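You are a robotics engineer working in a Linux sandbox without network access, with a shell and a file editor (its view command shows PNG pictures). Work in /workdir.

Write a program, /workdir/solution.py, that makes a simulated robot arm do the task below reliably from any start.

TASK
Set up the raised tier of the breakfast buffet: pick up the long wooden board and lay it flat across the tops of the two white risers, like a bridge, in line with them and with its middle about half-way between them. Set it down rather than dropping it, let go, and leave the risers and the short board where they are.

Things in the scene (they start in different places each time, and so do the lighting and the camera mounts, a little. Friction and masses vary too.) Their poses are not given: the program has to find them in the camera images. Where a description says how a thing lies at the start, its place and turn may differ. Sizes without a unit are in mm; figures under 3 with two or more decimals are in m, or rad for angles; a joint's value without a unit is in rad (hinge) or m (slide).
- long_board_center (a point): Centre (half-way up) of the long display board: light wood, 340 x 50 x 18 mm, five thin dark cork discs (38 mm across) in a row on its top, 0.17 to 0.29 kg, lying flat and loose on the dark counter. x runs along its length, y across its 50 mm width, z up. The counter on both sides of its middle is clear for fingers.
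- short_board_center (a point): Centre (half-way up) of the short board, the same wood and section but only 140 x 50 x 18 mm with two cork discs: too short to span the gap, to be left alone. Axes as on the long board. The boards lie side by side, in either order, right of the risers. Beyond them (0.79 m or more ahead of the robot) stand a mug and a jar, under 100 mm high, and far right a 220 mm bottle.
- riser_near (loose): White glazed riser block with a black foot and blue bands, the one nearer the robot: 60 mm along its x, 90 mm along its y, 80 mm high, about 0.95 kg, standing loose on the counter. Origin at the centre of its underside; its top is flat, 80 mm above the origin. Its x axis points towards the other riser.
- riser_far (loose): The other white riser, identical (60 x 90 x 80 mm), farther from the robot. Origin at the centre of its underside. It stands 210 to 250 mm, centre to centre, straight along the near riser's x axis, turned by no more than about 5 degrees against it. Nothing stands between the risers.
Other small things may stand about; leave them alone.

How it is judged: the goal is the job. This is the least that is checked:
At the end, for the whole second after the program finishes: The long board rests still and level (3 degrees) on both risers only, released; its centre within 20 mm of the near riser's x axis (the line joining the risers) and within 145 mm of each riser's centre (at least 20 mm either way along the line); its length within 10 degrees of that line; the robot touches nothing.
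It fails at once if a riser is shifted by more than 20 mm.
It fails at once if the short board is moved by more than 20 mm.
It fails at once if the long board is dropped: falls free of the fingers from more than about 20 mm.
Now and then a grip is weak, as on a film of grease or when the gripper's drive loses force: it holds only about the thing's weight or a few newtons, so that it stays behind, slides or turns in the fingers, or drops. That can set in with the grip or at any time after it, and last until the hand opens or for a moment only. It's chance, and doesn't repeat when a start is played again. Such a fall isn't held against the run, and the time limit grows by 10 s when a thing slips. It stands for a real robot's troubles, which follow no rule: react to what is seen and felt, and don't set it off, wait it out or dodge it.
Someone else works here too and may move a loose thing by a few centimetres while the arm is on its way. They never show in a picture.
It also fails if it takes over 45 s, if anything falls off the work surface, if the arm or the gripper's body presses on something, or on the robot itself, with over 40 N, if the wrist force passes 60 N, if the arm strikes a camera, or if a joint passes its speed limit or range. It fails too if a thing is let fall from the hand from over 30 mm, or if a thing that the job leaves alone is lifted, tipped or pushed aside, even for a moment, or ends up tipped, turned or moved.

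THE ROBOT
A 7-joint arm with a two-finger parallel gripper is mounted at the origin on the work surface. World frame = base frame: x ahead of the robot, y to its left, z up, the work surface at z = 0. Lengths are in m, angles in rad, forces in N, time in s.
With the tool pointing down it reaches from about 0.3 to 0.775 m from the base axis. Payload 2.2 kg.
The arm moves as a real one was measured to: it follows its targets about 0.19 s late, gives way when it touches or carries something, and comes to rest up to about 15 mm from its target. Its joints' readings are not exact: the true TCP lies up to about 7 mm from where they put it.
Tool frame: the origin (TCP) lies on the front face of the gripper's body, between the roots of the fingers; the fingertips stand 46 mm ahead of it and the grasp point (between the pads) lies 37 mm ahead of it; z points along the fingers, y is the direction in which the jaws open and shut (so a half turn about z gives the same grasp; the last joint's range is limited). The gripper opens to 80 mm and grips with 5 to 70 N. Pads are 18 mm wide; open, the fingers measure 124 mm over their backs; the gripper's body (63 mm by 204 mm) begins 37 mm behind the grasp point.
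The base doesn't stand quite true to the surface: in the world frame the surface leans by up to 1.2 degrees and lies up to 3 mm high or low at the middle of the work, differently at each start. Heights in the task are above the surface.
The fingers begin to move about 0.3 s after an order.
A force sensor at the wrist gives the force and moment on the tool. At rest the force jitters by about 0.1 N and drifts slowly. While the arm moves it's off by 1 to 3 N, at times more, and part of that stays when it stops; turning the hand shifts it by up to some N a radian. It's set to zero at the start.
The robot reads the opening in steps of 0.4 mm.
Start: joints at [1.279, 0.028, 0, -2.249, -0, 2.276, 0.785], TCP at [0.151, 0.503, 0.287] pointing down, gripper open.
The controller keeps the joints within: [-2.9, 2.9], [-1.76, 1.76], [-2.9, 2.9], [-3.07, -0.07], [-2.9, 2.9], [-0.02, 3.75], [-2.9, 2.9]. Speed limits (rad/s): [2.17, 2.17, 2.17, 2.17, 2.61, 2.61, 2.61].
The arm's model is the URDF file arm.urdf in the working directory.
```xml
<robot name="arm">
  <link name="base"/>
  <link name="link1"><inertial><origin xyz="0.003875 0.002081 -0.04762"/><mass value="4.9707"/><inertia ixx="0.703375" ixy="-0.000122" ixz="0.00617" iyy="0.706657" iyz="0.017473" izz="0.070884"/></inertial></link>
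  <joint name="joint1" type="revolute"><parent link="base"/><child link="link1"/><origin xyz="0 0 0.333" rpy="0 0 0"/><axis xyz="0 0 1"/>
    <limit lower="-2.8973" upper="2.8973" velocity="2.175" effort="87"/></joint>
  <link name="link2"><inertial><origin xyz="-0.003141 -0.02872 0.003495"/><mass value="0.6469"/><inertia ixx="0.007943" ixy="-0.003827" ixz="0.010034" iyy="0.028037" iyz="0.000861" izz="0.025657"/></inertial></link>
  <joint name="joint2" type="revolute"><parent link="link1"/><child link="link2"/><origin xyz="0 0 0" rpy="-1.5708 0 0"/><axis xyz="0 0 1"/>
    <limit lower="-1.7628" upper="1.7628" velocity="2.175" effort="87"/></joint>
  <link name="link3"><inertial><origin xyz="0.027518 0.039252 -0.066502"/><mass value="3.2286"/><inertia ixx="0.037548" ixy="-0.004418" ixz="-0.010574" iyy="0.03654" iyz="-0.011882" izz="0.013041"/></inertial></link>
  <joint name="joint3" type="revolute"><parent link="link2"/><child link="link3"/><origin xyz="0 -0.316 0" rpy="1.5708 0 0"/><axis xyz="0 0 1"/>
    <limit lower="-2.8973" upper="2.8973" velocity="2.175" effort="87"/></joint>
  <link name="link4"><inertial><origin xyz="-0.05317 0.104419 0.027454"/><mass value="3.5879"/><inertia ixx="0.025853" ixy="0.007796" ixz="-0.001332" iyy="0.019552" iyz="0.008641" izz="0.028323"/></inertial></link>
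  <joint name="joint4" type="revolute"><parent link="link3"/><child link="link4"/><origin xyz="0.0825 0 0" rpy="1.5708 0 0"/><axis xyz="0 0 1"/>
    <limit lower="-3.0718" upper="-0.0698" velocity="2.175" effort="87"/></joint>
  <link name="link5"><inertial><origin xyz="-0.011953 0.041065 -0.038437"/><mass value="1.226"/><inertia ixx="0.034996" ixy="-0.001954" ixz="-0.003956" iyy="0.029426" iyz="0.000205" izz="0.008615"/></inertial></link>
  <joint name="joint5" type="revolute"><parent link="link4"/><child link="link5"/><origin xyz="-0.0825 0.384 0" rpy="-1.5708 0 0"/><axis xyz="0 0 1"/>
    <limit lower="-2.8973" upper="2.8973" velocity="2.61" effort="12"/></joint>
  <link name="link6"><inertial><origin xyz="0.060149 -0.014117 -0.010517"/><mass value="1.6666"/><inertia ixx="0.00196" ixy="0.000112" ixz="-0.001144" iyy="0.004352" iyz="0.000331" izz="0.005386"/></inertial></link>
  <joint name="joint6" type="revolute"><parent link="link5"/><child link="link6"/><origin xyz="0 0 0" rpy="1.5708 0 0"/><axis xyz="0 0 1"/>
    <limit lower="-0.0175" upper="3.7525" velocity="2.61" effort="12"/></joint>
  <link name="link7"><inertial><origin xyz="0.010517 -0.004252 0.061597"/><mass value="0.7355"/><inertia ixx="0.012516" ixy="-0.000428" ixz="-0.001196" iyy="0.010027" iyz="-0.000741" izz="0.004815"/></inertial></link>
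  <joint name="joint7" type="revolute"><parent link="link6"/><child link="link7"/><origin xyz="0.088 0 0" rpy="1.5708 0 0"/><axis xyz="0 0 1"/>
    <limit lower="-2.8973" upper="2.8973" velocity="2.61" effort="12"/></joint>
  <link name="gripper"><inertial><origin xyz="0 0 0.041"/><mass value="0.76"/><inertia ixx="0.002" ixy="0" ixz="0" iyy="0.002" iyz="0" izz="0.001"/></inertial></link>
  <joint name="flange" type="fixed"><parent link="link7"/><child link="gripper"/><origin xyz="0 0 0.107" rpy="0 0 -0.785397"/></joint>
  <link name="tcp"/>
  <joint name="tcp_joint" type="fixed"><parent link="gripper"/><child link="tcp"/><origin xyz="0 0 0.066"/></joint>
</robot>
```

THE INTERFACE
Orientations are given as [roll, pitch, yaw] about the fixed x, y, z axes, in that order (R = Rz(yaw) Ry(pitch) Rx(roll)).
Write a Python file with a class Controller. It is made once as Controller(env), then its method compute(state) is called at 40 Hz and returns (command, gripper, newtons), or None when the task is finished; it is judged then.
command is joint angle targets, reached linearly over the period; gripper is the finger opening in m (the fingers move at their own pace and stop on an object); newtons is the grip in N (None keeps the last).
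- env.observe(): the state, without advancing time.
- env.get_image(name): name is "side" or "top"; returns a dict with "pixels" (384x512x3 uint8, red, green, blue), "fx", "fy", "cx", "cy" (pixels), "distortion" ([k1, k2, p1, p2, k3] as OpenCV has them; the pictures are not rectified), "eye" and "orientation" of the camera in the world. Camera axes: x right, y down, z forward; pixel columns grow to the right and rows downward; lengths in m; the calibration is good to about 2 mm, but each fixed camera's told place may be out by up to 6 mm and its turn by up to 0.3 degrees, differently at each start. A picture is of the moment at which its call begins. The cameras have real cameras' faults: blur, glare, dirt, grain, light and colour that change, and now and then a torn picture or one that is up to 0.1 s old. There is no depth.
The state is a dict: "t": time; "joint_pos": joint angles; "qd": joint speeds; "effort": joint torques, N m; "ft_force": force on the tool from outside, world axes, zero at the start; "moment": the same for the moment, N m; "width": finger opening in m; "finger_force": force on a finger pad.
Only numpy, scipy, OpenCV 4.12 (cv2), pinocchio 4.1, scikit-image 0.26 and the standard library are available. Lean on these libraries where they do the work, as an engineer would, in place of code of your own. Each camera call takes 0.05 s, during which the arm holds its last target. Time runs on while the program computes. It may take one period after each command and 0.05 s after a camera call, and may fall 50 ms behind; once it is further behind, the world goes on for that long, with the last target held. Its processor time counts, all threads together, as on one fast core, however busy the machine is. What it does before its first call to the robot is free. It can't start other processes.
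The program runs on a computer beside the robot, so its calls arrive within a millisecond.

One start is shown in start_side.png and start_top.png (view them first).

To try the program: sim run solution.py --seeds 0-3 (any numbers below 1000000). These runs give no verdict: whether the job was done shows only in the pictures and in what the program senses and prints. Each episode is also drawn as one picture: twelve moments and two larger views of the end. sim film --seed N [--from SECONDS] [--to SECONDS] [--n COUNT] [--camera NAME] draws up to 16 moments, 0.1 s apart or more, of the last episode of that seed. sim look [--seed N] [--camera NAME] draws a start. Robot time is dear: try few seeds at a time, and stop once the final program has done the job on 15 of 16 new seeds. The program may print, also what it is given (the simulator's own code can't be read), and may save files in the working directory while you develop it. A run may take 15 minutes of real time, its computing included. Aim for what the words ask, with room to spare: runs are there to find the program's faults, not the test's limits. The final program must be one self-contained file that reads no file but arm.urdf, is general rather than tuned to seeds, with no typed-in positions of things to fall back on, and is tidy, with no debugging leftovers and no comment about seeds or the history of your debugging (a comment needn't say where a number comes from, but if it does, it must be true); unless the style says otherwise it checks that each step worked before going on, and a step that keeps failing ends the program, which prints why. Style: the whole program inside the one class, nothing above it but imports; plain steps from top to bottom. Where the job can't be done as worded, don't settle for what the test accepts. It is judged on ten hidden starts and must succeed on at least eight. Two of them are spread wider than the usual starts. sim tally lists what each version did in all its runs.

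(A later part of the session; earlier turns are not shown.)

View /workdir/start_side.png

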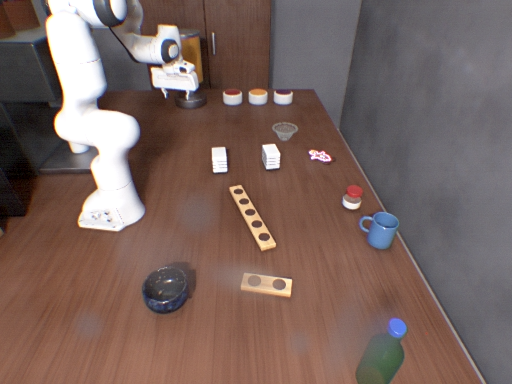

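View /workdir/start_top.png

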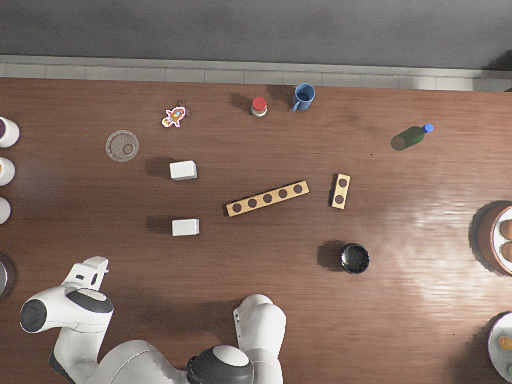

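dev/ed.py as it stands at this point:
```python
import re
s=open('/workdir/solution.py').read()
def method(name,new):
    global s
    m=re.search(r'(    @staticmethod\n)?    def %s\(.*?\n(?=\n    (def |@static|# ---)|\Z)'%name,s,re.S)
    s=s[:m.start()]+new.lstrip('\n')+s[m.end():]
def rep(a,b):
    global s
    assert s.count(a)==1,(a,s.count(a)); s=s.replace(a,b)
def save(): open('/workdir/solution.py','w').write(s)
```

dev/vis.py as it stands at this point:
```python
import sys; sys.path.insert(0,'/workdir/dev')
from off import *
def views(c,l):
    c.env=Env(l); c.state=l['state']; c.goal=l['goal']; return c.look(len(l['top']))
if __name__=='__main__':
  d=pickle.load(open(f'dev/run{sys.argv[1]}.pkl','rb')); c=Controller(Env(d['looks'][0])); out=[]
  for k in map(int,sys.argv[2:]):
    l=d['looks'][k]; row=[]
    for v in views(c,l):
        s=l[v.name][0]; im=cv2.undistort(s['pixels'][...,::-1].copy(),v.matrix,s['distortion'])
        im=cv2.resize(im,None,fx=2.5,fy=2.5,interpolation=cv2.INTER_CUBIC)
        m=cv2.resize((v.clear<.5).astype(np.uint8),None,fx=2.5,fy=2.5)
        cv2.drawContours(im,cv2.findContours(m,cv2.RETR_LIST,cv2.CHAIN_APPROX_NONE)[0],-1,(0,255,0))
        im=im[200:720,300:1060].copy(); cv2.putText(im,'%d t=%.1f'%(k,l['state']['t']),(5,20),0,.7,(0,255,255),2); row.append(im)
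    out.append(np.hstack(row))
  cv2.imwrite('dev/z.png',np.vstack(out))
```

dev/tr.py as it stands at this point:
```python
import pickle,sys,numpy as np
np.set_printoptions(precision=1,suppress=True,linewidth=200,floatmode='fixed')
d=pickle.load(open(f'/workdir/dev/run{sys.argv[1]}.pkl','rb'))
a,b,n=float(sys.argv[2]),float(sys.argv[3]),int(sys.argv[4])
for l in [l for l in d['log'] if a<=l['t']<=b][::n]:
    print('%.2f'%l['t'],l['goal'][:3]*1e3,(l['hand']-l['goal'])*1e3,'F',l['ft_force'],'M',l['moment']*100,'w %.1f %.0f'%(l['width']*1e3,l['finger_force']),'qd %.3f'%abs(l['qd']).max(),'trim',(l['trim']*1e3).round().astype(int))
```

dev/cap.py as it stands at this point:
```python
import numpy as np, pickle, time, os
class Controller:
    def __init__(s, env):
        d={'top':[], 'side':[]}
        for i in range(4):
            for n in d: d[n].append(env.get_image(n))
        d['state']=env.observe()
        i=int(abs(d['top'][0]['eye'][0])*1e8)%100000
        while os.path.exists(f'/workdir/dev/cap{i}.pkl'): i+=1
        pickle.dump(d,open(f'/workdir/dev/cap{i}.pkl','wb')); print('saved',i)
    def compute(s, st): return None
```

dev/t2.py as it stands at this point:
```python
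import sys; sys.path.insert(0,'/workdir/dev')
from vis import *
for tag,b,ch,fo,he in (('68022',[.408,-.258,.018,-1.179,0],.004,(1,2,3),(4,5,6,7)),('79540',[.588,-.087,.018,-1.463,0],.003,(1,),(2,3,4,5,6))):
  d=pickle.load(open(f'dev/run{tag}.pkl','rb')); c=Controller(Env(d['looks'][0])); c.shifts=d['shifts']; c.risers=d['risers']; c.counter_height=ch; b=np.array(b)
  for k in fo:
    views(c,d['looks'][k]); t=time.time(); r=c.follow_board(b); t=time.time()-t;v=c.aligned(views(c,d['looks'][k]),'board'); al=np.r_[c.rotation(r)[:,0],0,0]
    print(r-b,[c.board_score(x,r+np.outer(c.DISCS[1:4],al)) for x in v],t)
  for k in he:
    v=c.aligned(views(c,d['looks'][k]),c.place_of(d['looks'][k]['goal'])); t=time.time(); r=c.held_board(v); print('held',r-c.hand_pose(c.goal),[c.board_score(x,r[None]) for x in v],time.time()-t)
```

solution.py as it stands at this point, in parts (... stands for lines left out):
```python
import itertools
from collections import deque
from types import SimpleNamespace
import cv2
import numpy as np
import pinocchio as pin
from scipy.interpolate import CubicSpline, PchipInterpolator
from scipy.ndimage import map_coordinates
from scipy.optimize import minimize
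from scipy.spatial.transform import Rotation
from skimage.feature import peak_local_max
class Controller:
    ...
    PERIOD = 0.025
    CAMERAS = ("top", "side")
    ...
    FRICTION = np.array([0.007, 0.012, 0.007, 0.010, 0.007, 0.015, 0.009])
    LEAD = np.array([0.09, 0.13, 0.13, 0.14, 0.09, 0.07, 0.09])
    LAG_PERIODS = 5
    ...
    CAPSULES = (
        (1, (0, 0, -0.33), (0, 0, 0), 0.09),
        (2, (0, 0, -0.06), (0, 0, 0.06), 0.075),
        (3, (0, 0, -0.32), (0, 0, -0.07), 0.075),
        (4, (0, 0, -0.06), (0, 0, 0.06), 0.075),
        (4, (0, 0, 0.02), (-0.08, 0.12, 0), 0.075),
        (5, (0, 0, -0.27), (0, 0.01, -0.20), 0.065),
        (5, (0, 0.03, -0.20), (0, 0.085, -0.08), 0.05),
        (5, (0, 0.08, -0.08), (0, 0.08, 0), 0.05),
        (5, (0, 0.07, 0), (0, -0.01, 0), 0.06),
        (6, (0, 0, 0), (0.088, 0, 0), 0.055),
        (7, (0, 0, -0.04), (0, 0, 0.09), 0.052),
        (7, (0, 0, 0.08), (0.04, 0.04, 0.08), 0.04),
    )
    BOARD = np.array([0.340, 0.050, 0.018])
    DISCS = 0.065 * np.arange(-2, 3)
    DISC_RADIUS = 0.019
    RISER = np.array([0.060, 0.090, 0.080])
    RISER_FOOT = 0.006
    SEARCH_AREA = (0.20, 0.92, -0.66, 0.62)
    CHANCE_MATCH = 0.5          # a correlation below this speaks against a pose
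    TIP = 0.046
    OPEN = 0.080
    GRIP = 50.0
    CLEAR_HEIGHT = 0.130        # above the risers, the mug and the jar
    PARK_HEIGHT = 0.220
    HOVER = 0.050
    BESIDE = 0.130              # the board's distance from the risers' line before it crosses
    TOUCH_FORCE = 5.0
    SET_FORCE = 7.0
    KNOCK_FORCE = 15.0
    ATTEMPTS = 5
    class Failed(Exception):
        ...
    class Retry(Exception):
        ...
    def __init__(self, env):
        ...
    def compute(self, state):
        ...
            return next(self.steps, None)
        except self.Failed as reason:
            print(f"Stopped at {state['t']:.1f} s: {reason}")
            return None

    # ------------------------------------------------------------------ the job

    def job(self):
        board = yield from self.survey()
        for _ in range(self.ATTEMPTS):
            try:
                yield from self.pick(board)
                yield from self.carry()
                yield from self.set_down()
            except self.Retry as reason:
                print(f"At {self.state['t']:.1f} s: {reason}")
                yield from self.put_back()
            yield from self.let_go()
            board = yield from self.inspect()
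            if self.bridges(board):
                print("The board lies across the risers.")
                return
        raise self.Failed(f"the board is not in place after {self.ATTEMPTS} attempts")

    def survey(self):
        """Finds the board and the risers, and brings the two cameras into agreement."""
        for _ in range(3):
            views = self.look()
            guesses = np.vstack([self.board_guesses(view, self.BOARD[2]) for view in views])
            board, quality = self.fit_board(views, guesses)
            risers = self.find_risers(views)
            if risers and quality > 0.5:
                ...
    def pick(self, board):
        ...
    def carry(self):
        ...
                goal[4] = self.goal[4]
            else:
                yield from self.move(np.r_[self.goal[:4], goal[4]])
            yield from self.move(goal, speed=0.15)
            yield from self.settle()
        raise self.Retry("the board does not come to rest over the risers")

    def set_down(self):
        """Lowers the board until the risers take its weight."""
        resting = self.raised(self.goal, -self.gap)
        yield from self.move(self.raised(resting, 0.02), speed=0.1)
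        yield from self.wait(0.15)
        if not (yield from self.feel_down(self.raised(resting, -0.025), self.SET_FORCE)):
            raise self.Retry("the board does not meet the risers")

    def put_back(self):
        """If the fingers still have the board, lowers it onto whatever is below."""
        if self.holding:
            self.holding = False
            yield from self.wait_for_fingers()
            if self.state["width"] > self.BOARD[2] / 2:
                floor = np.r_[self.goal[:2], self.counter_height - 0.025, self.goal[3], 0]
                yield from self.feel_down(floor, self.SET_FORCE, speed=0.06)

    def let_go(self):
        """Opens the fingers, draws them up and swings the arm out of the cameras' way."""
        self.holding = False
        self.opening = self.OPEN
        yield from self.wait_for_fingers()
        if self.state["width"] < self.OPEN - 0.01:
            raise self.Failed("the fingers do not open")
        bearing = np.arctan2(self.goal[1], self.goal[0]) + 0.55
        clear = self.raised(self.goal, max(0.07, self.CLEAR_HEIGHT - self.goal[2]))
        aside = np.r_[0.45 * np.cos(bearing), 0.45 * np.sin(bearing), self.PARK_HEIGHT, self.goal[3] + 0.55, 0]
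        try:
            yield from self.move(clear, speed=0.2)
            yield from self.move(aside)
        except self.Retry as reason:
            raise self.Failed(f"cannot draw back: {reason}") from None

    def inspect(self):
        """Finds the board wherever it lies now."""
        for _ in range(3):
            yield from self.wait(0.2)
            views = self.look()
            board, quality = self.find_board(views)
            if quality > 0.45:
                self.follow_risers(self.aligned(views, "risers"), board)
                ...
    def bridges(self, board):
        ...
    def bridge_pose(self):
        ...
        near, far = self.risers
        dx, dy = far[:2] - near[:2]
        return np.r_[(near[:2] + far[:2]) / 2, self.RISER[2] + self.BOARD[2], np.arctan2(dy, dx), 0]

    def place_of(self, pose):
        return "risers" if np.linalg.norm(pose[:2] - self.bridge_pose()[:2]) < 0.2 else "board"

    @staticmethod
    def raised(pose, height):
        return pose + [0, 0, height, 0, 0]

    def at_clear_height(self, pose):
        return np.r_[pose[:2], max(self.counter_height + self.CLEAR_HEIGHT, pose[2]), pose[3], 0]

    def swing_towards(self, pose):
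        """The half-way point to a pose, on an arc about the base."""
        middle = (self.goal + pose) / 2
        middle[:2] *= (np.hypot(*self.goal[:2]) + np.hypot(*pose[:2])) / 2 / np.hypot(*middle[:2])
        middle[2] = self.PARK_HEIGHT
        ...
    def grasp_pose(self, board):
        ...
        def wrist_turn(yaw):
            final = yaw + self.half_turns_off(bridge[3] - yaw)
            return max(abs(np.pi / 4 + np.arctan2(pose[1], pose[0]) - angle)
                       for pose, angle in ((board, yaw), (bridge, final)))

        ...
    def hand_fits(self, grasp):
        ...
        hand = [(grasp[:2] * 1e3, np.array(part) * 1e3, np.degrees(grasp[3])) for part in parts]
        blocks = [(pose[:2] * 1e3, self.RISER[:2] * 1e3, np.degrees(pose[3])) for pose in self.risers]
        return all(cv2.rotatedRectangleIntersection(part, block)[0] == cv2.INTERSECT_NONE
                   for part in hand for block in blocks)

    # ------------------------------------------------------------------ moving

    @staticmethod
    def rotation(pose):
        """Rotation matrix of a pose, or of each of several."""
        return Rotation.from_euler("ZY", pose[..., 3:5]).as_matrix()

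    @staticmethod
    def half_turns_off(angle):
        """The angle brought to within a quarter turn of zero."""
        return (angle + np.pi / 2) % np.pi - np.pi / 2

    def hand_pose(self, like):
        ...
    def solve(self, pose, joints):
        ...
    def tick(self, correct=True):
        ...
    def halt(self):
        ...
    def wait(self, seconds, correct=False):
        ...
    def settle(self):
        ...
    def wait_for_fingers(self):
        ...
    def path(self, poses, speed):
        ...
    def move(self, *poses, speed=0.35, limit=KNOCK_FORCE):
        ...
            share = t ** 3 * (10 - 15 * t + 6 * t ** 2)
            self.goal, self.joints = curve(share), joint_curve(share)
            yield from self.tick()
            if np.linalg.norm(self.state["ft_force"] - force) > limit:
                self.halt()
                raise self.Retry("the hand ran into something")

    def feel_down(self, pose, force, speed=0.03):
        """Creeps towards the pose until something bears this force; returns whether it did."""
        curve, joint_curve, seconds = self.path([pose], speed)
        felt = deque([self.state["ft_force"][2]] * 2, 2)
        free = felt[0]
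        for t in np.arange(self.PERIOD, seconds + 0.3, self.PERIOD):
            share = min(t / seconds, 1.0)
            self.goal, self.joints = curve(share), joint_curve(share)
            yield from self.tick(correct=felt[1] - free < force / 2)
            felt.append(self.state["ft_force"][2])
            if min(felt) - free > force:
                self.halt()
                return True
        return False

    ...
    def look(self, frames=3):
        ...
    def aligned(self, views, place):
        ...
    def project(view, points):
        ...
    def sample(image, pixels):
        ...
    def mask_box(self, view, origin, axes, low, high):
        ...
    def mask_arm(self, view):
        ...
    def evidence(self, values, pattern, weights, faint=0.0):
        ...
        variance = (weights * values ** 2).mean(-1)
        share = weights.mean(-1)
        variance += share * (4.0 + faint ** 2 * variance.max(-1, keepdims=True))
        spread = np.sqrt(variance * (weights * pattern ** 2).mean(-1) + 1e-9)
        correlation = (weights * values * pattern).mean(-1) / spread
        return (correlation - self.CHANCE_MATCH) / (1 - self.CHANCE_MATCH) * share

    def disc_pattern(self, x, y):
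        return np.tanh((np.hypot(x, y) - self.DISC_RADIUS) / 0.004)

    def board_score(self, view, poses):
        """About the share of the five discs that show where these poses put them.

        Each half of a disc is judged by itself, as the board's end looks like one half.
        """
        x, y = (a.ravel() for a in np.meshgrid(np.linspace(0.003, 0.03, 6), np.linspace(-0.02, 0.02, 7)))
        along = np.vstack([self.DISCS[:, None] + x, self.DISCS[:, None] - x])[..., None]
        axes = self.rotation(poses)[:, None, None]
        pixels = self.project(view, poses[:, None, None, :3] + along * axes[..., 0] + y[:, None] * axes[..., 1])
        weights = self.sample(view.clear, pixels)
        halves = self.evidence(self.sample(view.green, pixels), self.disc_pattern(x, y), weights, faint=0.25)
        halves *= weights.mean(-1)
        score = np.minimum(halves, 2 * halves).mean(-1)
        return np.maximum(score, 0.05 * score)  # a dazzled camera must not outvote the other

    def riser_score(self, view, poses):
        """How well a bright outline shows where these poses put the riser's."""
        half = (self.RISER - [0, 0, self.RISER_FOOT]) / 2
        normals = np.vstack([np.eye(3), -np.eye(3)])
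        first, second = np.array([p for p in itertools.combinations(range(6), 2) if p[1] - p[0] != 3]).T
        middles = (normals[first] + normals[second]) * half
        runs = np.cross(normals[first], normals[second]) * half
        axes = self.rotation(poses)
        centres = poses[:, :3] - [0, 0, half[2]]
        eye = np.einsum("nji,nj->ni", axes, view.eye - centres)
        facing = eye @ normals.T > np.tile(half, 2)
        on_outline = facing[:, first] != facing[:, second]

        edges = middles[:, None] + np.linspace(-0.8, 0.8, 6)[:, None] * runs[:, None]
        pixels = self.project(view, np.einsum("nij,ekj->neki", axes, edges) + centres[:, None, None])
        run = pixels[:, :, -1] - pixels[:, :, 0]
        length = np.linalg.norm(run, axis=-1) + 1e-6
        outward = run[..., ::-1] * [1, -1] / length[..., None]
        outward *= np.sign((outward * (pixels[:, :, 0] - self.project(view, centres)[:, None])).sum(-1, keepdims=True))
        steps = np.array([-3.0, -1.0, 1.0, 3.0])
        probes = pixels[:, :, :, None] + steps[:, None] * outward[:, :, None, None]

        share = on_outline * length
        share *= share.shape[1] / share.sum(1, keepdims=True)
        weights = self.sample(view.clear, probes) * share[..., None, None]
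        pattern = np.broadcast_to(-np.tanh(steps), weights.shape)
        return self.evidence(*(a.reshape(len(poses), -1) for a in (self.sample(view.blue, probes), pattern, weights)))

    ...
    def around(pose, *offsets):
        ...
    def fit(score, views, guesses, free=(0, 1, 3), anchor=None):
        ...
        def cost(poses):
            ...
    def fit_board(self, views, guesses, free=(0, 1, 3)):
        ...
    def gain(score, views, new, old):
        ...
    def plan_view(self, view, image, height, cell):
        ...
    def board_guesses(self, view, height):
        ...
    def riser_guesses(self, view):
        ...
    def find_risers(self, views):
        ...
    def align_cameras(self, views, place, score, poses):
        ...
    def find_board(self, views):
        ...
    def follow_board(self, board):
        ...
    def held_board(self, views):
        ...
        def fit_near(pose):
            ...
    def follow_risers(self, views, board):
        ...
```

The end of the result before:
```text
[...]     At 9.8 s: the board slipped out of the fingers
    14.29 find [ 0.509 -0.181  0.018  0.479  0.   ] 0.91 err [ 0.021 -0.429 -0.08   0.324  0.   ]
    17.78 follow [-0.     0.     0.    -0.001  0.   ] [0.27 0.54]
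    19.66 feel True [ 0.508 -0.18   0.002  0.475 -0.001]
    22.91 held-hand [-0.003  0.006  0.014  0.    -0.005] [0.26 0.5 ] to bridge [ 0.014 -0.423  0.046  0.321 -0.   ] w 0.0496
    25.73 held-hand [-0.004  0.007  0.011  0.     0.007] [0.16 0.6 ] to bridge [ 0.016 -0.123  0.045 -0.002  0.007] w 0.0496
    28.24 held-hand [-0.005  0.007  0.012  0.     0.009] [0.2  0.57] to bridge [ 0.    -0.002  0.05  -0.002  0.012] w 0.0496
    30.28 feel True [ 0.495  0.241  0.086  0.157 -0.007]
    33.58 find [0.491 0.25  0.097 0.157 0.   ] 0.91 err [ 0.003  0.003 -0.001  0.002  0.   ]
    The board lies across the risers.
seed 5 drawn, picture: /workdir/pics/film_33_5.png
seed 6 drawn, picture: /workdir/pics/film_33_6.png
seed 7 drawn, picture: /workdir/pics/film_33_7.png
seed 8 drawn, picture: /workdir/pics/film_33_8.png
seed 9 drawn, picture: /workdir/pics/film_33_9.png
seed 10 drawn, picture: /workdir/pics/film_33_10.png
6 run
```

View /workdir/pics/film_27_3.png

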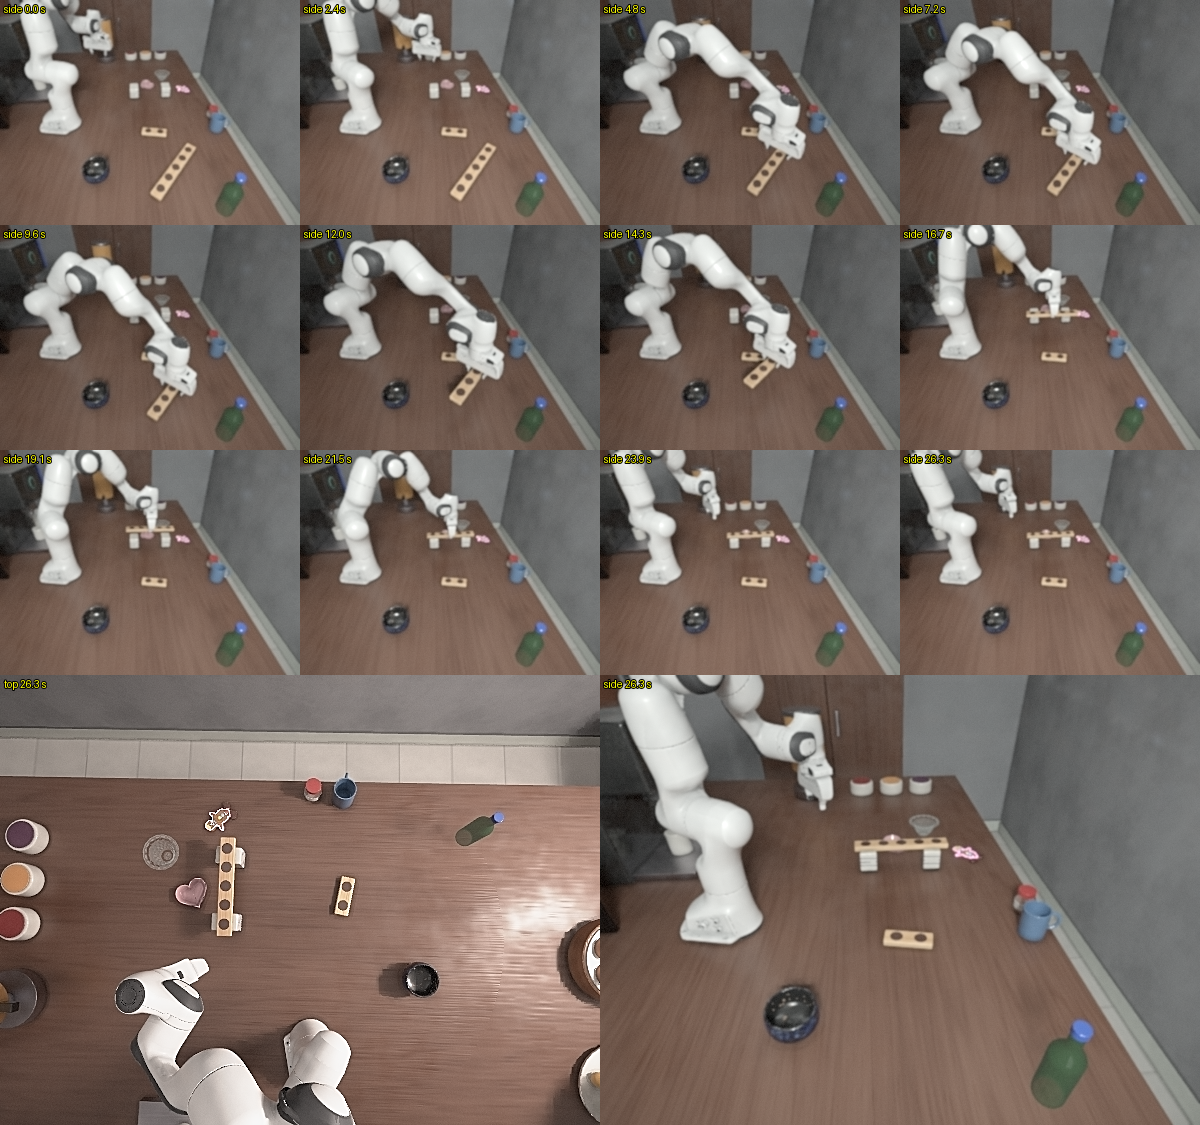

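```bash
cd /workdir; python3 dev/tr.py 11927 10.4 13.4 3 | sed 's/ trim.*//';echo; python3 dev/tr.py 8613 8.9 10.6 2| sed 's/ trim.*//'; echo;  python3 dev/tr.py 27488 9.6 10.4 2| sed 's/ trim.*//'; sim tally; sim film --seed 10 --from 9 --to 11 --n 8
```

```text
10.41 [ 470.8 -139.1    2.1] [-0.1 -0.3  3.9 -0.0  0.2] F [0.6 4.5 0.0] M [ 3.7 -4.0 -1.7] w 79.9 0 qd 0.086
10.48 [ 470.8 -139.1   -0.2] [-0.1 -0.3  3.9 -0.0  0.2] F [ 0.2  3.8 -0.5] M [ 4.1 -3.2 -2.1] w 79.9 0 qd 0.085
10.56 [ 470.9 -139.5    2.2] [ 0.0  0.0 -0.0  0.0  0.0] F [-6.1  6.3 11.3] M [ 21.0 180.0 -33.0] w 79.9 5 qd 0.080
10.63 [ 470.9 -139.5    2.5] [ 0.0 -0.1 -0.3 -2.5 -0.2] F [-1.5  4.8  6.8] M [-5.5 62.8 -8.9] w 79.9 3 qd 0.006
10.71 [ 470.9 -139.5    3.3] [ 0.2 -0.2 -0.9 -3.3 -0.5] F [-2.1  4.6  2.2] M [ 11.7  58.5 -12.5] w 79.9 1 qd 0.006
10.78 [ 470.9 -139.5    4.0] [ 0.4 -0.2 -1.5 -3.3 -0.9] F [0.7 3.9 0.2] M [ 4.1 -0.9 -2.1] w 79.9 0 qd 0.005
10.86 [ 470.9 -139.5    4.2] [ 0.4 -0.2 -1.6 -3.3 -0.8] F [0.3 3.8 0.0] M [ 3.0 -0.9 -2.0] w 79.9 0 qd 0.002
10.93 [ 470.9 -139.5    4.2] [ 0.4 -0.2 -1.7 -3.3 -0.8] F [0.3 4.2 0.1] M [ 3.0 -3.4 -1.0] w 79.9 0 qd 0.003
11.01 [ 470.9 -139.5    4.2] [ 0.4 -0.2 -1.6 -3.3 -0.8] F [0.5 4.0 0.1] M [ 3.5 -2.8 -1.3] w 79.9 0 qd 0.002
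11.08 [ 470.9 -139.5    4.2] [ 0.3 -0.2 -1.7 -3.3 -0.8] F [ 0.5  3.6 -0.0] M [ 3.5 -3.3 -1.3] w 79.9 0 qd 0.001
11.16 [ 470.9 -139.5    4.2] [ 0.3 -0.2 -1.7 -3.3 -0.8] F [0.6 3.9 0.1] M [ 3.5 -2.8 -1.2] w 79.9 0 qd 0.002
11.23 [ 470.9 -139.5    4.2] [ 0.3 -0.2 -1.7 -3.3 -0.8] F [0.4 4.1 0.2] M [ 4.2 -2.6 -1.7] w 77.8 0 qd 0.002
11.31 [ 470.9 -139.5    4.2] [ 0.3 -0.2 -1.7 -3.3 -0.8] F [0.3 4.0 0.2] M [ 4.0 -2.9 -1.5] w 71.5 0 qd 0.001
11.38 [ 470.9 -139.5    4.2] [ 0.3 -0.2 -1.7 -3.3 -0.8] F [0.7 3.9 0.3] M [ 4.6 -2.9 -1.1] w 64.4 0 qd 0.002
11.46 [ 470.9 -139.5    4.2] [ 0.3 -0.2 -1.7 -3.3 -0.8] F [0.6 3.9 0.1] M [ 4.4 -2.7 -1.4] w 56.7 0 qd 0.002
11.53 [ 470.9 -139.5    4.2] [ 0.3 -0.2 -1.7 -3.3 -0.8] F [0.1 4.1 1.4] M [-0.2 18.5 -2.5] w 49.6 50 qd 0.010
11.61 [ 470.9 -139.5    4.2] [ 0.3 -0.2 -1.7 -3.3 -0.8] F [0.6 3.4 0.9] M [-7.9  3.5 -0.4] w 49.6 50 qd 0.002
11.68 [ 470.9 -139.5    4.7] [ 0.3 -0.2 -2.2 -3.2 -0.7] F [0.5 3.7 0.9] M [-7.5  1.8 -1.2] w 49.6 50 qd 0.001
11.76 [ 470.9 -139.5    7.8] [ 0.3 -0.2 -5.3 -3.3 -0.8] F [0.6 4.1 0.5] M [ 0.7  3.5 -4.7] w 50.0 9 qd 0.005
11.83 [ 470.9 -139.5   15.0] [  0.4  -0.2 -12.2  -3.3  -1.1] F [-0.0  3.4 -0.7] M [-3.5 11.5 -3.5] w 50.0 5 qd 0.016
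11.91 [ 470.9 -139.5   26.4] [  1.2  -0.5 -21.7  -3.3  -3.2] F [-0.0  3.1 -1.4] M [-4.6 11.0 -2.3] w 50.0 5 qd 0.113
11.98 [ 470.9 -139.5   41.5] [  2.7  -0.9 -31.0  -3.3  -5.3] F [ 0.9  4.5 -1.6] M [-3.5 11.1 -1.7] w 50.0 5 qd 0.283
12.06 [ 470.9 -139.5   59.0] [  5.1  -1.6 -37.3  -3.3  -7.5] F [ 1.7  3.6 -3.4] M [ 8.0  6.9 -1.6] w 47.5 0 qd 0.474
12.13 [ 478.1 -141.8   32.4] [ 1.2 -0.3  6.2  0.0 -1.4] F [-0.6  5.1 -1.4] M [ 3.9 -0.6 -2.0] w 32.4 0 qd 0.642
12.21 [ 478.1 -141.8   32.4] [ 4.4 -1.3 25.9 -0.0 -6.2] F [0.6 4.1 6.0] M [ 3.1 -7.3 -3.0] w 17.6 0 qd 0.507
12.28 [ 478.1 -141.8   32.4] [  5.3  -1.5  32.0  -0.1 -13.0] F [1.4 3.9 3.9] M [  0.9 -16.3  -1.0] w 4.6 0 qd 0.063
12.36 [ 478.1 -141.8   32.4] [ 0.4 -0.1 25.3  0.0 -1.1] F [0.6 4.6 1.1] M [ 5.2  2.2 -1.3] w 1.1 0 qd 0.225
12.43 [ 478.1 -141.8   32.4] [-4.0  1.2 16.1  0.0 10.5] F [0.7 3.4 0.4] M [ 5.1 -1.5 -1.4] w 0.4 0 qd 0.262
12.51 [ 478.1 -141.8   32.4] [-6.8  2.0  8.3  0.0 17.2] F [ 0.6  4.4 -0.9] M [ 4.3 -1.5 -1.0] w 0.4 0 qd 0.192
12.58 [ 478.1 -141.8   32.4] [-8.6  2.5  3.4  0.0 20.9] F [ 0.0  3.7 -0.8] M [ 4.9 -3.5 -1.6] w 0.4 0 qd 0.106
12.66 [ 478.1 -141.8   32.4] [-9.4  2.8  1.2  0.0 22.6] F [ 0.1  4.1 -0.2] M [ 4.9 -3.8 -1.7] w 0.4 0 qd 0.031
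12.73 [ 478.1 -141.8   32.4] [-9.5  2.8  1.0 -0.0 22.9] F [0.7 4.1 0.3] M [ 3.9 -4.4 -1.6] w 0.4 0 qd 0.008
12.81 [ 478.1 -141.8   32.4] [-9.2  2.7  1.2  0.0 22.3] F [0.6 4.0 0.1] M [ 2.6 -5.1 -1.5] w 0.4 0 qd 0.008
12.88 [ 478.1 -141.8   32.4] [-8.9  2.6  1.3  0.0 21.9] F [0.6 3.8 0.2] M [ 2.4 -5.3 -0.9] w 0.4 0 qd 0.005
12.96 [ 478.1 -141.8   32.4] [-8.7  2.6  1.4 -0.0 21.6] F [0.7 3.9 0.1] M [ 2.9 -5.7 -2.3] w 0.4 0 qd 0.002
13.03 [ 478.1 -141.8   32.4] [-8.7  2.6  1.4  0.0 21.5] F [0.6 4.4 0.0] M [ 3.1 -5.3 -1.1] w 4.6 0 qd 0.001
13.11 [ 478.1 -141.8   32.4] [-8.7  2.6  1.4 -0.0 21.6] F [0.6 3.9 0.1] M [ 3.0 -5.0 -1.2] w 11.3 0 qd 0.001
13.18 [ 478.1 -141.8   32.4] [-8.6  2.6  1.4  0.0 21.5] F [ 0.7  4.1 -0.2] M [ 2.5 -5.5 -2.2] w 18.7 0 qd 0.001
13.26 [ 478.1 -141.8   32.4] [-8.7  2.6  1.4 -0.0 21.6] F [ 0.8  4.0 -0.3] M [ 3.7 -6.1 -1.9] w 26.0 0 qd 0.001
13.33 [ 478.1 -141.8   32.4] [-8.7  2.6  1.4  0.0 21.6] F [ 0.6  4.2 -0.1] M [ 3.1 -5.6 -1.5] w 33.4 0 qd 0.001

8.92 [ 507.2 -179.5    4.0] [ 0.4 -0.8 -1.4 -1.4 -0.9] F [0.1 0.6 0.0] M [1.9 3.0 0.2] w 79.2 0 qd 0.002
8.97 [ 507.2 -179.5    4.0] [ 0.4 -0.8 -1.4 -1.4 -0.9] F [0.1 0.4 0.2] M [ 1.1  1.3 -0.2] w 76.0 0 qd 0.001
9.02 [ 507.2 -179.5    4.0] [ 0.4 -0.8 -1.4 -1.4 -0.9] F [0.3 0.4 0.3] M [1.0 1.6 0.0] w 71.5 0 qd 0.002
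9.07 [ 507.2 -179.5    4.0] [ 0.4 -0.8 -1.4 -1.4 -0.9] F [0.4 0.4 0.3] M [0.9 2.0 0.8] w 66.9 0 qd 0.002
9.12 [ 507.2 -179.5    4.0] [ 0.4 -0.8 -1.4 -1.4 -0.9] F [0.1 0.3 0.2] M [1.9 1.7 0.9] w 62.0 0 qd 0.002
9.17 [ 507.2 -179.5    4.0] [ 0.4 -0.9 -1.4 -1.6 -0.8] F [0.4 0.6 0.2] M [-6.8  0.8  1.9] w 56.7 0 qd 0.010
9.22 [ 507.2 -179.5    4.0] [ 0.3 -1.0 -1.4 -1.9 -0.8] F [ 1.2 -0.1  0.5] M [-9.9 -9.8 -0.1] w 51.7 0 qd 0.008
9.27 [ 507.2 -179.5    4.0] [ 0.3 -1.1 -1.4 -2.1 -0.7] F [-0.1  0.5  1.3] M [8.3 8.6 1.1] w 49.6 50 qd 0.004
9.32 [ 507.2 -179.5    4.0] [ 0.3 -1.2 -1.4 -2.1 -0.7] F [0.2 0.4 1.2] M [10.1  8.1  1.6] w 49.6 50 qd 0.002
9.37 [ 507.2 -179.5    4.1] [ 0.3 -1.1 -1.5 -2.1 -0.7] F [0.2 0.6 1.3] M [9.8 8.4 1.5] w 49.6 50 qd 0.002
9.42 [ 507.2 -179.5    5.1] [ 0.3 -1.2 -2.6 -2.1 -0.7] F [0.0 0.6 1.4] M [9.5 8.5 1.9] w 49.6 50 qd 0.001
9.47 [ 507.2 -179.5    7.6] [ 0.3 -1.1 -5.0 -2.6 -0.8] F [0.1 0.7 0.8] M [14.3  5.3 -5.2] w 50.0 16 qd 0.010
9.52 [ 507.2 -179.5   11.9] [ 0.3 -1.2 -9.2 -2.9 -0.8] F [ 0.0  0.8 -0.4] M [12.1  8.2 -4.4] w 50.0 8 qd 0.007
9.57 [ 507.2 -179.5   18.1] [  0.6  -1.3 -14.9  -2.9  -1.5] F [-0.4  0.6 -1.3] M [13.5 12.8 -1.0] w 50.0 8 qd 0.034
9.62 [ 507.2 -179.5   26.1] [  1.2  -1.5 -21.4  -2.9  -2.6] F [-0.5  1.1 -1.9] M [15.6 11.2  0.7] w 50.0 8 qd 0.099
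9.67 [ 507.2 -179.5   35.9] [  2.1  -1.8 -27.8  -2.9  -3.7] F [-0.2  1.5 -1.8] M [14.5 12.8  0.5] w 50.0 8 qd 0.198
9.72 [ 507.2 -179.5   46.9] [  3.4  -2.2 -33.2  -2.9  -4.9] F [ 0.3  1.1 -1.9] M [13.3 11.8 -0.1] w 50.0 8 qd 0.312
9.77 [ 507.2 -179.5   58.8] [  4.9  -2.8 -36.9  -2.9  -6.1] F [-0.8  0.3 -2.0] M [ 8.4 12.5 -2.2] w 47.2 0 qd 0.432
9.82 [ 513.0 -182.6   27.0] [ 1.0 -0.4  5.7 -0.0 -1.1] F [-1.4  0.2 -1.3] M [-0.2  5.6  1.6] w 37.0 0 qd 0.540
9.87 [ 513.0 -182.6   27.0] [ 3.1 -1.1 18.7 -0.1 -3.2] F [-0.4  0.7  0.1] M [ 5.1 10.5  0.2] w 27.1 0 qd 0.616
9.92 [ 513.0 -182.6   27.0] [ 5.1 -1.8 28.7 -0.2 -8.4] F [ 1.7 -0.3  5.1] M [ -3.6 -14.0   0.3] w 16.9 0 qd 0.260
9.97 [ 513.0 -182.6   27.0] [  5.0  -1.8  30.6  -0.2 -10.1] F [ 1.0 -0.1  2.9] M [ -2.6 -11.4   1.1] w 7.4 0 qd 0.052
10.02 [ 513.0 -182.6   27.0] [ 2.4 -0.9 27.1 -0.4 -4.9] F [-0.7  1.0  0.4] M [ 0.9 -0.4  0.5] w 2.5 0 qd 0.158
10.07 [ 513.0 -182.6   27.0] [-1.0  0.3 21.4 -0.5  2.7] F [-0.9 -0.9 -0.1] M [2.9 7.9 1.2] w 1.1 0 qd 0.215
10.12 [ 513.0 -182.6   27.0] [-3.7  1.2 15.4 -0.6  9.2] F [-0.3  0.4  0.0] M [2.4 4.6 0.4] w 0.4 0 qd 0.223
10.17 [ 513.0 -182.6   27.0] [-5.7  1.9 10.2 -0.6 13.3] F [-0.1  0.3  0.2] M [2.5 3.5 0.5] w 0.4 0 qd 0.189
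10.22 [ 513.0 -182.6   27.0] [-7.1  2.4  6.1 -0.7 16.1] F [-0.2  0.5 -0.9] M [2.1 2.3 0.8] w 0.4 0 qd 0.139
10.27 [ 513.0 -182.6   27.0] [-8.1  2.7  3.4 -0.6 17.8] F [-0.7 -0.0 -0.3] M [1.1 3.0 0.6] w 0.4 0 qd 0.087
10.32 [ 513.0 -182.6   27.0] [-8.6  2.9  1.8 -0.7 18.8] F [-0.1  0.4 -0.4] M [1.1 1.4 1.2] w 0.4 0 qd 0.043
10.37 [ 513.0 -182.6   27.0] [-8.9  3.0  1.2 -0.7 19.3] F [ 0.6  0.4 -0.5] M [1.1 1.0 0.8] w 0.4 0 qd 0.005
10.42 [ 513.0 -182.6   27.0] [-8.8  2.9  1.3 -0.7 19.2] F [0.5 0.5 0.1] M [ 0.1 -1.1  0.3] w 0.4 0 qd 0.008
10.47 [ 513.0 -182.6   27.0] [-8.7  2.9  1.3 -0.7 19.0] F [0.1 0.3 0.4] M [ 0.6 -0.4  0.6] w 0.4 0 qd 0.006
10.52 [ 513.0 -182.6   27.0] [-8.6  2.9  1.4 -0.7 18.8] F [ 0.3  0.5 -0.1] M [ 0.2 -1.0  0.1] w 0.4 0 qd 0.002
10.57 [ 513.0 -182.6   27.0] [-8.6  2.9  1.4 -0.7 18.8] F [ 0.3  0.6 -0.3] M [ 0.7 -1.5  0.8] w 0.4 0 qd 0.001

9.60 [ 354.8 -294.5    4.3] [-0.7  0.0  4.0  3.2  0.2] F [ 1.8 -1.7  0.7] M [ -2.6 -12.3  -6.5] w 79.9 0 qd 0.101
9.65 [ 354.8 -294.5    2.8] [-0.7 -0.0  3.9  3.4  0.2] F [ 2.0 -1.5  0.7] M [ -2.1 -11.7  -7.4] w 79.9 0 qd 0.100
9.70 [ 354.8 -294.4    1.3] [-0.6 -0.1  3.9  3.7  0.2] F [ 1.9 -1.0  0.5] M [ -2.0 -12.6  -7.1] w 79.9 0 qd 0.098
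9.75 [ 354.8 -294.4   -0.2] [-0.5 -0.1  3.8  3.9  0.2] F [ 1.7 -1.6  0.1] M [ -2.3 -12.4  -7.0] w 79.9 0 qd 0.097
9.80 [ 354.9 -294.4   -1.7] [-0.5 -0.1  3.8  4.1  0.3] F [ 1.7 -1.7  0.2] M [ -2.5 -12.0  -7.3] w 79.9 0 qd 0.096
9.85 [ 354.9 -294.4   -3.2] [-0.4 -0.1  3.8  4.3  0.2] F [ 1.6 -1.3  0.5] M [ -2.0 -12.0  -7.0] w 79.9 0 qd 0.096
9.90 [ 354.9 -294.4   -4.7] [-0.4 -0.2  3.7  4.5  0.2] F [ 1.4 -0.6  0.3] M [ -3.0 -12.2  -6.9] w 79.9 0 qd 0.095
9.95 [ 354.9 -294.4   -6.2] [-0.4 -0.2  3.7  4.7  0.3] F [ 1.3 -1.2  0.0] M [ -2.7 -12.6  -7.1] w 79.9 0 qd 0.093
10.00 [ 354.9 -294.4   -7.7] [-0.4 -0.2  3.7  4.8  0.2] F [ 1.3 -1.1  0.4] M [ -3.4 -12.8  -7.2] w 79.9 0 qd 0.094
10.05 [ 354.7 -294.7   -4.8] [ 0.0  0.0 -0.0  0.0  0.0] F [-6.2  3.3 15.0] M [158.2 118.5  34.0] w 79.9 7 qd 0.030
10.10 [ 354.7 -294.7   -4.6] [-0.1  0.1 -0.1  0.0  0.0] F [-1.8  1.0  8.1] M [75.9 36.6 11.2] w 79.9 4 qd 0.003
10.15 [ 354.7 -294.7   -4.2] [-0.0  0.0 -0.5  0.0 -0.1] F [-1.4  0.8  6.7] M [66.3 35.2 11.0] w 79.9 3 qd 0.006
10.20 [ 354.7 -294.7   -3.6] [ 0.0 -0.0 -1.0  0.0 -0.3] F [-1.0  0.5  2.9] M [48.2 35.5  9.3] w 79.9 2 qd 0.006
10.25 [ 354.7 -294.7   -4.6] [ 0.0 -0.0  0.0  0.1 -0.1] F [ 1.8 -1.4  0.3] M [ -5.7 -16.1  -6.9] w 79.9 0 qd 0.006
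10.30 [ 354.7 -294.7   -4.6] [ 0.0  0.0  0.0  0.1 -0.0] F [ 1.7 -1.3 -0.1] M [ -4.6 -13.2  -6.5] w 79.9 0 qd 0.004
10.35 [ 354.7 -294.7   -4.6] [-0.0  0.1 -0.0  0.1  0.1] F [ 1.7 -1.2  0.4] M [ -6.3 -17.8  -8.9] w 79.9 0 qd 0.002
10.40 [ 354.7 -294.7   -4.6] [-0.0  0.1 -0.0  0.1  0.1] F [ 1.9 -1.4  0.2] M [ -7.0 -19.3  -8.2] w 79.9 0 qd 0.002
version 1, dev/cap.py: 2 runs, on seeds 0-1; peak wrist force 0 N, highest fall 0 mm, largest shift of a thing to be left alone 0 mm
version 2, dev/cap.py: 18 runs, on seeds 2-19; peak wrist force 0 N, highest fall 0 mm, largest shift of a thing to be left alone 0 mm
version 3, dev/logged.py: 2 runs, on seeds 0-1; peak wrist force 12 N, highest fall 0 mm, largest shift of a thing to be left alone 0 mm
version 4, dev/logged.py: 3 runs, on seeds 2-4; peak wrist force 10 N, highest fall 0 mm, largest shift of a thing to be left alone 0 mm
version 5, dev/logged.py: 8 runs, on seeds 3-10; peak wrist force 13 N, highest fall 0 mm, largest shift of a thing to be left alone 0 mm
The program as it stands hasn't run.
picture: /workdir/pics/part_0_10.png
```

```bash
cd /workdir/dev; python3 - <<'E'
from ed import *
method('job','''
    def job(self):
        board = yield from self.survey()
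        for _ in range(self.ATTEMPTS):
            try:
                yield from self.approach(board)
                yield from self.pick(board)
                yield from self.carry()
                yield from self.set_down()
            except self.Retry as reason:
                print(f"At {self.state['t']:.1f} s: {reason}")
                yield from self.put_back()
            yield from self.let_go()
            yield from self.stand_back()
            board = yield from self.inspect()
            if self.bridges(board):
                print("The board lies across the risers.")
                return
        raise self.Failed(f"the board is not in place after {self.ATTEMPTS} attempts")
''')
method('pick','''
    def approach(self, board):
        """Brings the open fingers to just above the board."""
        hover = self.above(self.grasp_pose(board))
        yield from self.move(self.swing_towards(hover), self.at_clear_height(hover), hover)

    def pick(self, board):
        """Takes the board and lifts it clear; a grip that gives way is undone and made anew."""
        for _ in range(self.ATTEMPTS):
            board = yield from self.line_up(board)
            grasp = self.grasp_pose(board)
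            yield from self.grip(grasp)
            if (yield from self.lift()):
                return
            print(f"At {self.state['t']:.1f} s: the grip gave way in the lift")
            yield from self.put_back()
            yield from self.let_go()
            yield from self.move(self.above(grasp), speed=0.2)
        raise self.Failed("the grip keeps giving way")

    def line_up(self, board):
        """Looks again from above the board, as it may have been moved, and follows it."""
        for _ in range(3):
            yield from self.settle()
            board = self.follow_board(board)
            hover = self.above(self.grasp_pose(board))
            if np.linalg.norm(hover[:2] - self.goal[:2]) < 0.005 and abs(hover[3] - self.goal[3]) < 0.04:
                return board
            yield from self.move(hover)
        raise self.Retry("the board is seen in a new place at every look")

    def grip(self, grasp):
        """On the counter the fingertips feel for it; higher up they just reach past the board."""
        on_counter = grasp[2] < 0.015
        bottom = self.raised(grasp, self.counter_height - (0.025 if on_counter else 0.005))
        touched = yield from self.feel_down(bottom, self.TOUCH_FORCE)
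        height = self.goal[2]
        if touched:
            yield from self.move(self.raised(self.goal, 0.002))
        elif on_counter:
            raise self.Retry("the fingertips did not meet the counter")
        self.opening = 0.0
        yield from self.wait_for_fingers()
        if abs(self.state["width"] - self.BOARD[1]) > 0.005:
            self.misses += 1
            raise self.Retry("the fingers did not close on the board")
        if touched and height < 0.014:
            self.counter_height = height
        self.holding = True

    def lift(self):
        """Raises the board; returns whether it is felt to be held firmly and seen to lie level."""
        yield from self.move(self.at_clear_height(self.goal), speed=0.2, until=self.grip_is_weak)
        if self.grip_is_weak():
            return False
        yield from self.settle()
        views = self.look()
        held = self.held_board(self.aligned(views, self.place_of(self.goal)))
        self.follow_risers(self.aligned(views, "risers"), held)
        return abs(held[4]) < 0.2 and not self.grip_is_weak()

    def grip_is_weak(self):
        return self.state["finger_force"] < self.GRIP / 2

    def fingers_are_empty(self):
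        return self.state["width"] < self.BOARD[2] / 2
''')
method('set_down','''
    def set_down(self):
        """Lowers the board until the risers take its weight."""
        resting = self.raised(self.goal, -self.gap)
        yield from self.move(self.raised(resting, 0.02), speed=0.08)
        yield from self.wait(0.15)
        if not (yield from self.feel_down(self.raised(resting, -0.025), self.SET_FORCE)):
            raise self.Retry("the risers are not felt under the board")
        yield from self.move(self.raised(self.goal, -0.003))
''')
method('put_back','''
    def put_back(self):
        """If the fingers still have the board, lowers it onto whatever is below."""
        if self.holding:
            self.holding = False
            if self.state["width"] < self.BOARD[1] - 0.002:
                yield from self.wait(0.3)
            floor = np.r_[self.goal[:2], self.counter_height - 0.025, self.goal[3:]]
            yield from self.feel_down(floor, self.SET_FORCE, speed=0.05, until=self.fingers_are_empty)
''')
method('let_go','''
    def let_go(self):
        self.holding = False
        self.opening = self.OPEN
        yield from self.wait_for_fingers()
        if self.state["width"] < self.OPEN - 0.01:
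            raise self.Failed("the fingers do not open")

    def stand_back(self):
        """Draws the fingers up, then swings the arm out of the cameras' way."""
        bearing = np.arctan2(self.goal[1], self.goal[0]) + 0.55
        clear = self.raised(self.goal, max(0.07, self.CLEAR_HEIGHT - self.goal[2]))
        aside = np.r_[0.45 * np.cos(bearing), 0.45 * np.sin(bearing), self.PARK_HEIGHT, self.goal[3] + 0.55, 0]
        try:
            yield from self.move(clear, speed=0.2)
            yield from self.move(aside)
        except self.Retry as reason:
            raise self.Failed(f"cannot draw back: {reason}") from None
''')
rep('''    def at_clear_height(self''','''    def above(self, grasp):
        return self.raised(grasp, self.counter_height + self.HOVER)

    def at_clear_height(self''')
rep('''            return max(abs(np.pi / 4 + np.arctan2(pose[1], pose[0]) - angle)
                       for pose, angle in ((board, yaw), (bridge, final)))
''','''            furthest = max(abs(np.pi / 4 + np.arctan2(pose[1], pose[0]) - angle)
                           for pose, angle in ((board, yaw), (bridge, final)))
            return furthest + 0.1 * abs(yaw - self.goal[3])
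''')
method('move','''
    def move(self, *poses, speed=0.35, until=None):
        """Moves through the poses, or until the condition holds; gives up on running into something."""
        curve, joint_curve, seconds = self.path(poses, speed)
        limit = self.KNOCK_FORCE + np.linalg.norm(self.state["ft_force"])
        for t in np.linspace(0, 1, round((seconds + 0.35) / self.PERIOD))[1:]:
            share = t ** 3 * (10 - 15 * t + 6 * t ** 2)
            self.goal, self.joints = curve(share), joint_curve(share)
            yield from self.tick()
            if np.linalg.norm(self.state["ft_force"]) > limit:
                self.halt()
                raise self.Retry("the hand ran into something")
            if until and until():
                self.halt()
                return
''')
rep("def feel_down(self, pose, force, speed=0.03):","def feel_down(self, pose, force, speed=0.03, until=None):")
rep('''            share = min(t / seconds, 1.0)
''','''            if until and until():
                break
            share = min(t / seconds, 1.0)
''')
rep('''        score = np.minimum(halves, 2 * halves).mean(-1)
        return np.maximum(score, 0.05 * score)  # a dazzled camera must not outvote the other
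''','''        return self.without_veto(np.minimum(halves, 2 * halves).mean(-1))
''')
rep('''        return self.evidence(*(a.reshape(len(poses), -1) for a in (self.sample(view.blue, probes), pattern, weights)))
''','''        flat = (a.reshape(len(poses), -1) for a in (self.sample(view.blue, probes), pattern, weights))
        return self.without_veto(self.evidence(*flat))
''')
rep('''    def disc_pattern(self''','''    @staticmethod
    def without_veto(score):
        """Softens negative scores, so that a dazzled camera cannot outvote the other."""
        return np.maximum(score, 0.05 * score)

    def disc_pattern(self''')
save()
E
cd ..; cat > dev/t3.py <<'E'
import sys,copy; sys.path.insert(0,'/workdir/dev')
from vis import *
def sv(d):
    c=Controller(Env(d)); g=c.survey()
    try:
        while True: next(g)
    except StopIteration as e: return np.r_[e.value[[0,1,3]],c.bridge_pose()[[0,1,3]]]
    except Exception as e: return np.full(6,np.nan)
for i in range(20):
    d=pickle.load(open(f'dev/cap{i}.pkl','rb')); r=sv(d); o=[]
    for n in ('top','side'):
        e=copy.deepcopy(d)
        for s in e[n]: s['pixels']=s['pixels']*0+255
        x=sv(e)-r; x[2]=Controller.half_turns_off(x[2]); o.append((x*1e3).round())
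    print(i,*o)
for tag in ('8613','64501','37294','27488'):
    d=pickle.load(open(f'dev/run{tag}.pkl','rb')); c=Controller(Env(d['looks'][0])); c.shifts=d['shifts']
    for k in (-4,-3,-2):
      v=c.aligned(views(c,d['looks'][k]),'risers'); h=c.held_board(v); o=[]
      for off in ([.02,0],[0,.02],[-.025,-.025]):
        c.risers=[r+np.r_[off,0,0,0] for r in d['risers']]; c.follow_risers(v,h); o.append(((np.array(c.risers)-d['risers'])[:,:2]*1e3).round().ravel())
      print(tag,k,*o)
E
OMP_NUM_THREADS=1 python3 dev/t3.py
```

```text
0 [-3. -1.  2. -4.  5. -1.] [ 3.  0.  1.  4. -1. -0.]
1 [  3. -10.  -2.   2. -12. -25.] [-2.  3.  2. -2.  3.  7.]
2 [-1.  1.  7. -2.  5. 13.] [ 1. -1. -8.  2. -2. -5.]
3 [-0.  0.  3.  1. -6. 22.] [ 0. -0.  0. -0.  1. -5.]
4 [  1.   0.   1.  -1.   2. -11.] [-1. -0. -4.  1. -1.  2.]
5 [ 0. -6. -4. -1. 11. 10.] [-0.  2. -1.  1. -3. -2.]
6 [  2.   6. -11.   2.  10. -15.] [-2. -2.  6. -3. -3.  5.]
7 [nan nan nan nan nan nan] [ 1.  1. -4.  2. -3.  0.]
8 [ -1.  -4.  -1.  -1.  -6. -10.] [ 1.  1. -2.  0.  2.  2.]
9 [-5. -1.  5. -8. -0. -5.] [ 5.  0. -3.  8.  0.  8.]
10 [ -0.   7.  -1.  -1.  15. -18.] [ 1. -2. -1.  1. -5.  3.]
11 [ 4.  0.  3.  3.  1. 12.] [-3.  0. -2. -3. -0. -3.]
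12 [-2.  4.  2. -4.  5. 19.] [  2.  -1.  -6.   5.  -2. -11.]
13 [ -4.  -2.  -5.  -5.   4. -23.] [ 4.  1.  5.  5. -1.  5.]
14 [ -1.  -4.   9.  -1. -13.  14.] [ 1.  2. -6.  1.  3. -2.]
15 [-1. -7.  4. -2. -2. -2.] [ 1.  2. -3.  2.  0.  5.]
16 [nan nan nan nan nan nan] [-2. -2. -2. -0. -1. -2.]
17 [ 2. -7.  5.  1.  0.  0.] [-2.  2. -4. -1. -0.  2.]
18 [nan nan nan nan nan nan] [ 1. -1. -4.  1. -4. -7.]
19 [-2. -9. -1. -1.  1. 14.] [ 2.  3.  0.  1. -0. -2.]
8613 -4 [-1. -0. -0.  0.] [-1. -0. -0.  0.] [-1. -0. -0.  0.]
8613 -3 [-1.  3. -0.  1.] [-1.  3. -0.  1.] [-1.  3. -1.  1.]
8613 -2 [-0. -3.  1. -2.] [-0. -3.  1. -2.] [ 0. -3.  1. -2.]
64501 -4 [ 0.  1. -0.  0.] [ 0.  1. -0.  0.] [ 0.  1. -0. -0.]
64501 -3 [-0.  1.  1.  1.] [-0.  1.  1.  1.] [-0.  1.  1.  1.]
64501 -2 [-0. -3. -1. -0.] [-0. -3. -1. -0.] [-0. -3. -1. -0.]
37294 -4 [-1. -0.  1.  3.] [-1. -0.  1.  3.] [-1. -0.  1.  3.]
37294 -3 [-2. -1. -0.  0.] [-2. -1. -0.  0.] [-2. -2. -0.  0.]
37294 -2 [-0. -2. -0. -0.] [-0. -2. -0. -0.] [ 0. -2. -0. -0.]
27488 -4 [1. 0. 1. 1.] [1. 0. 1. 1.] [1. 0. 1. 1.]
27488 -3 [-2.  1.  2.  1.] [-2.  1.  2.  1.] [-2.  1.  2.  1.]
27488 -2 [-1. -1.  1.  0.] [-1. -1.  1.  0.] [-1. -1.  1. -0.]
```

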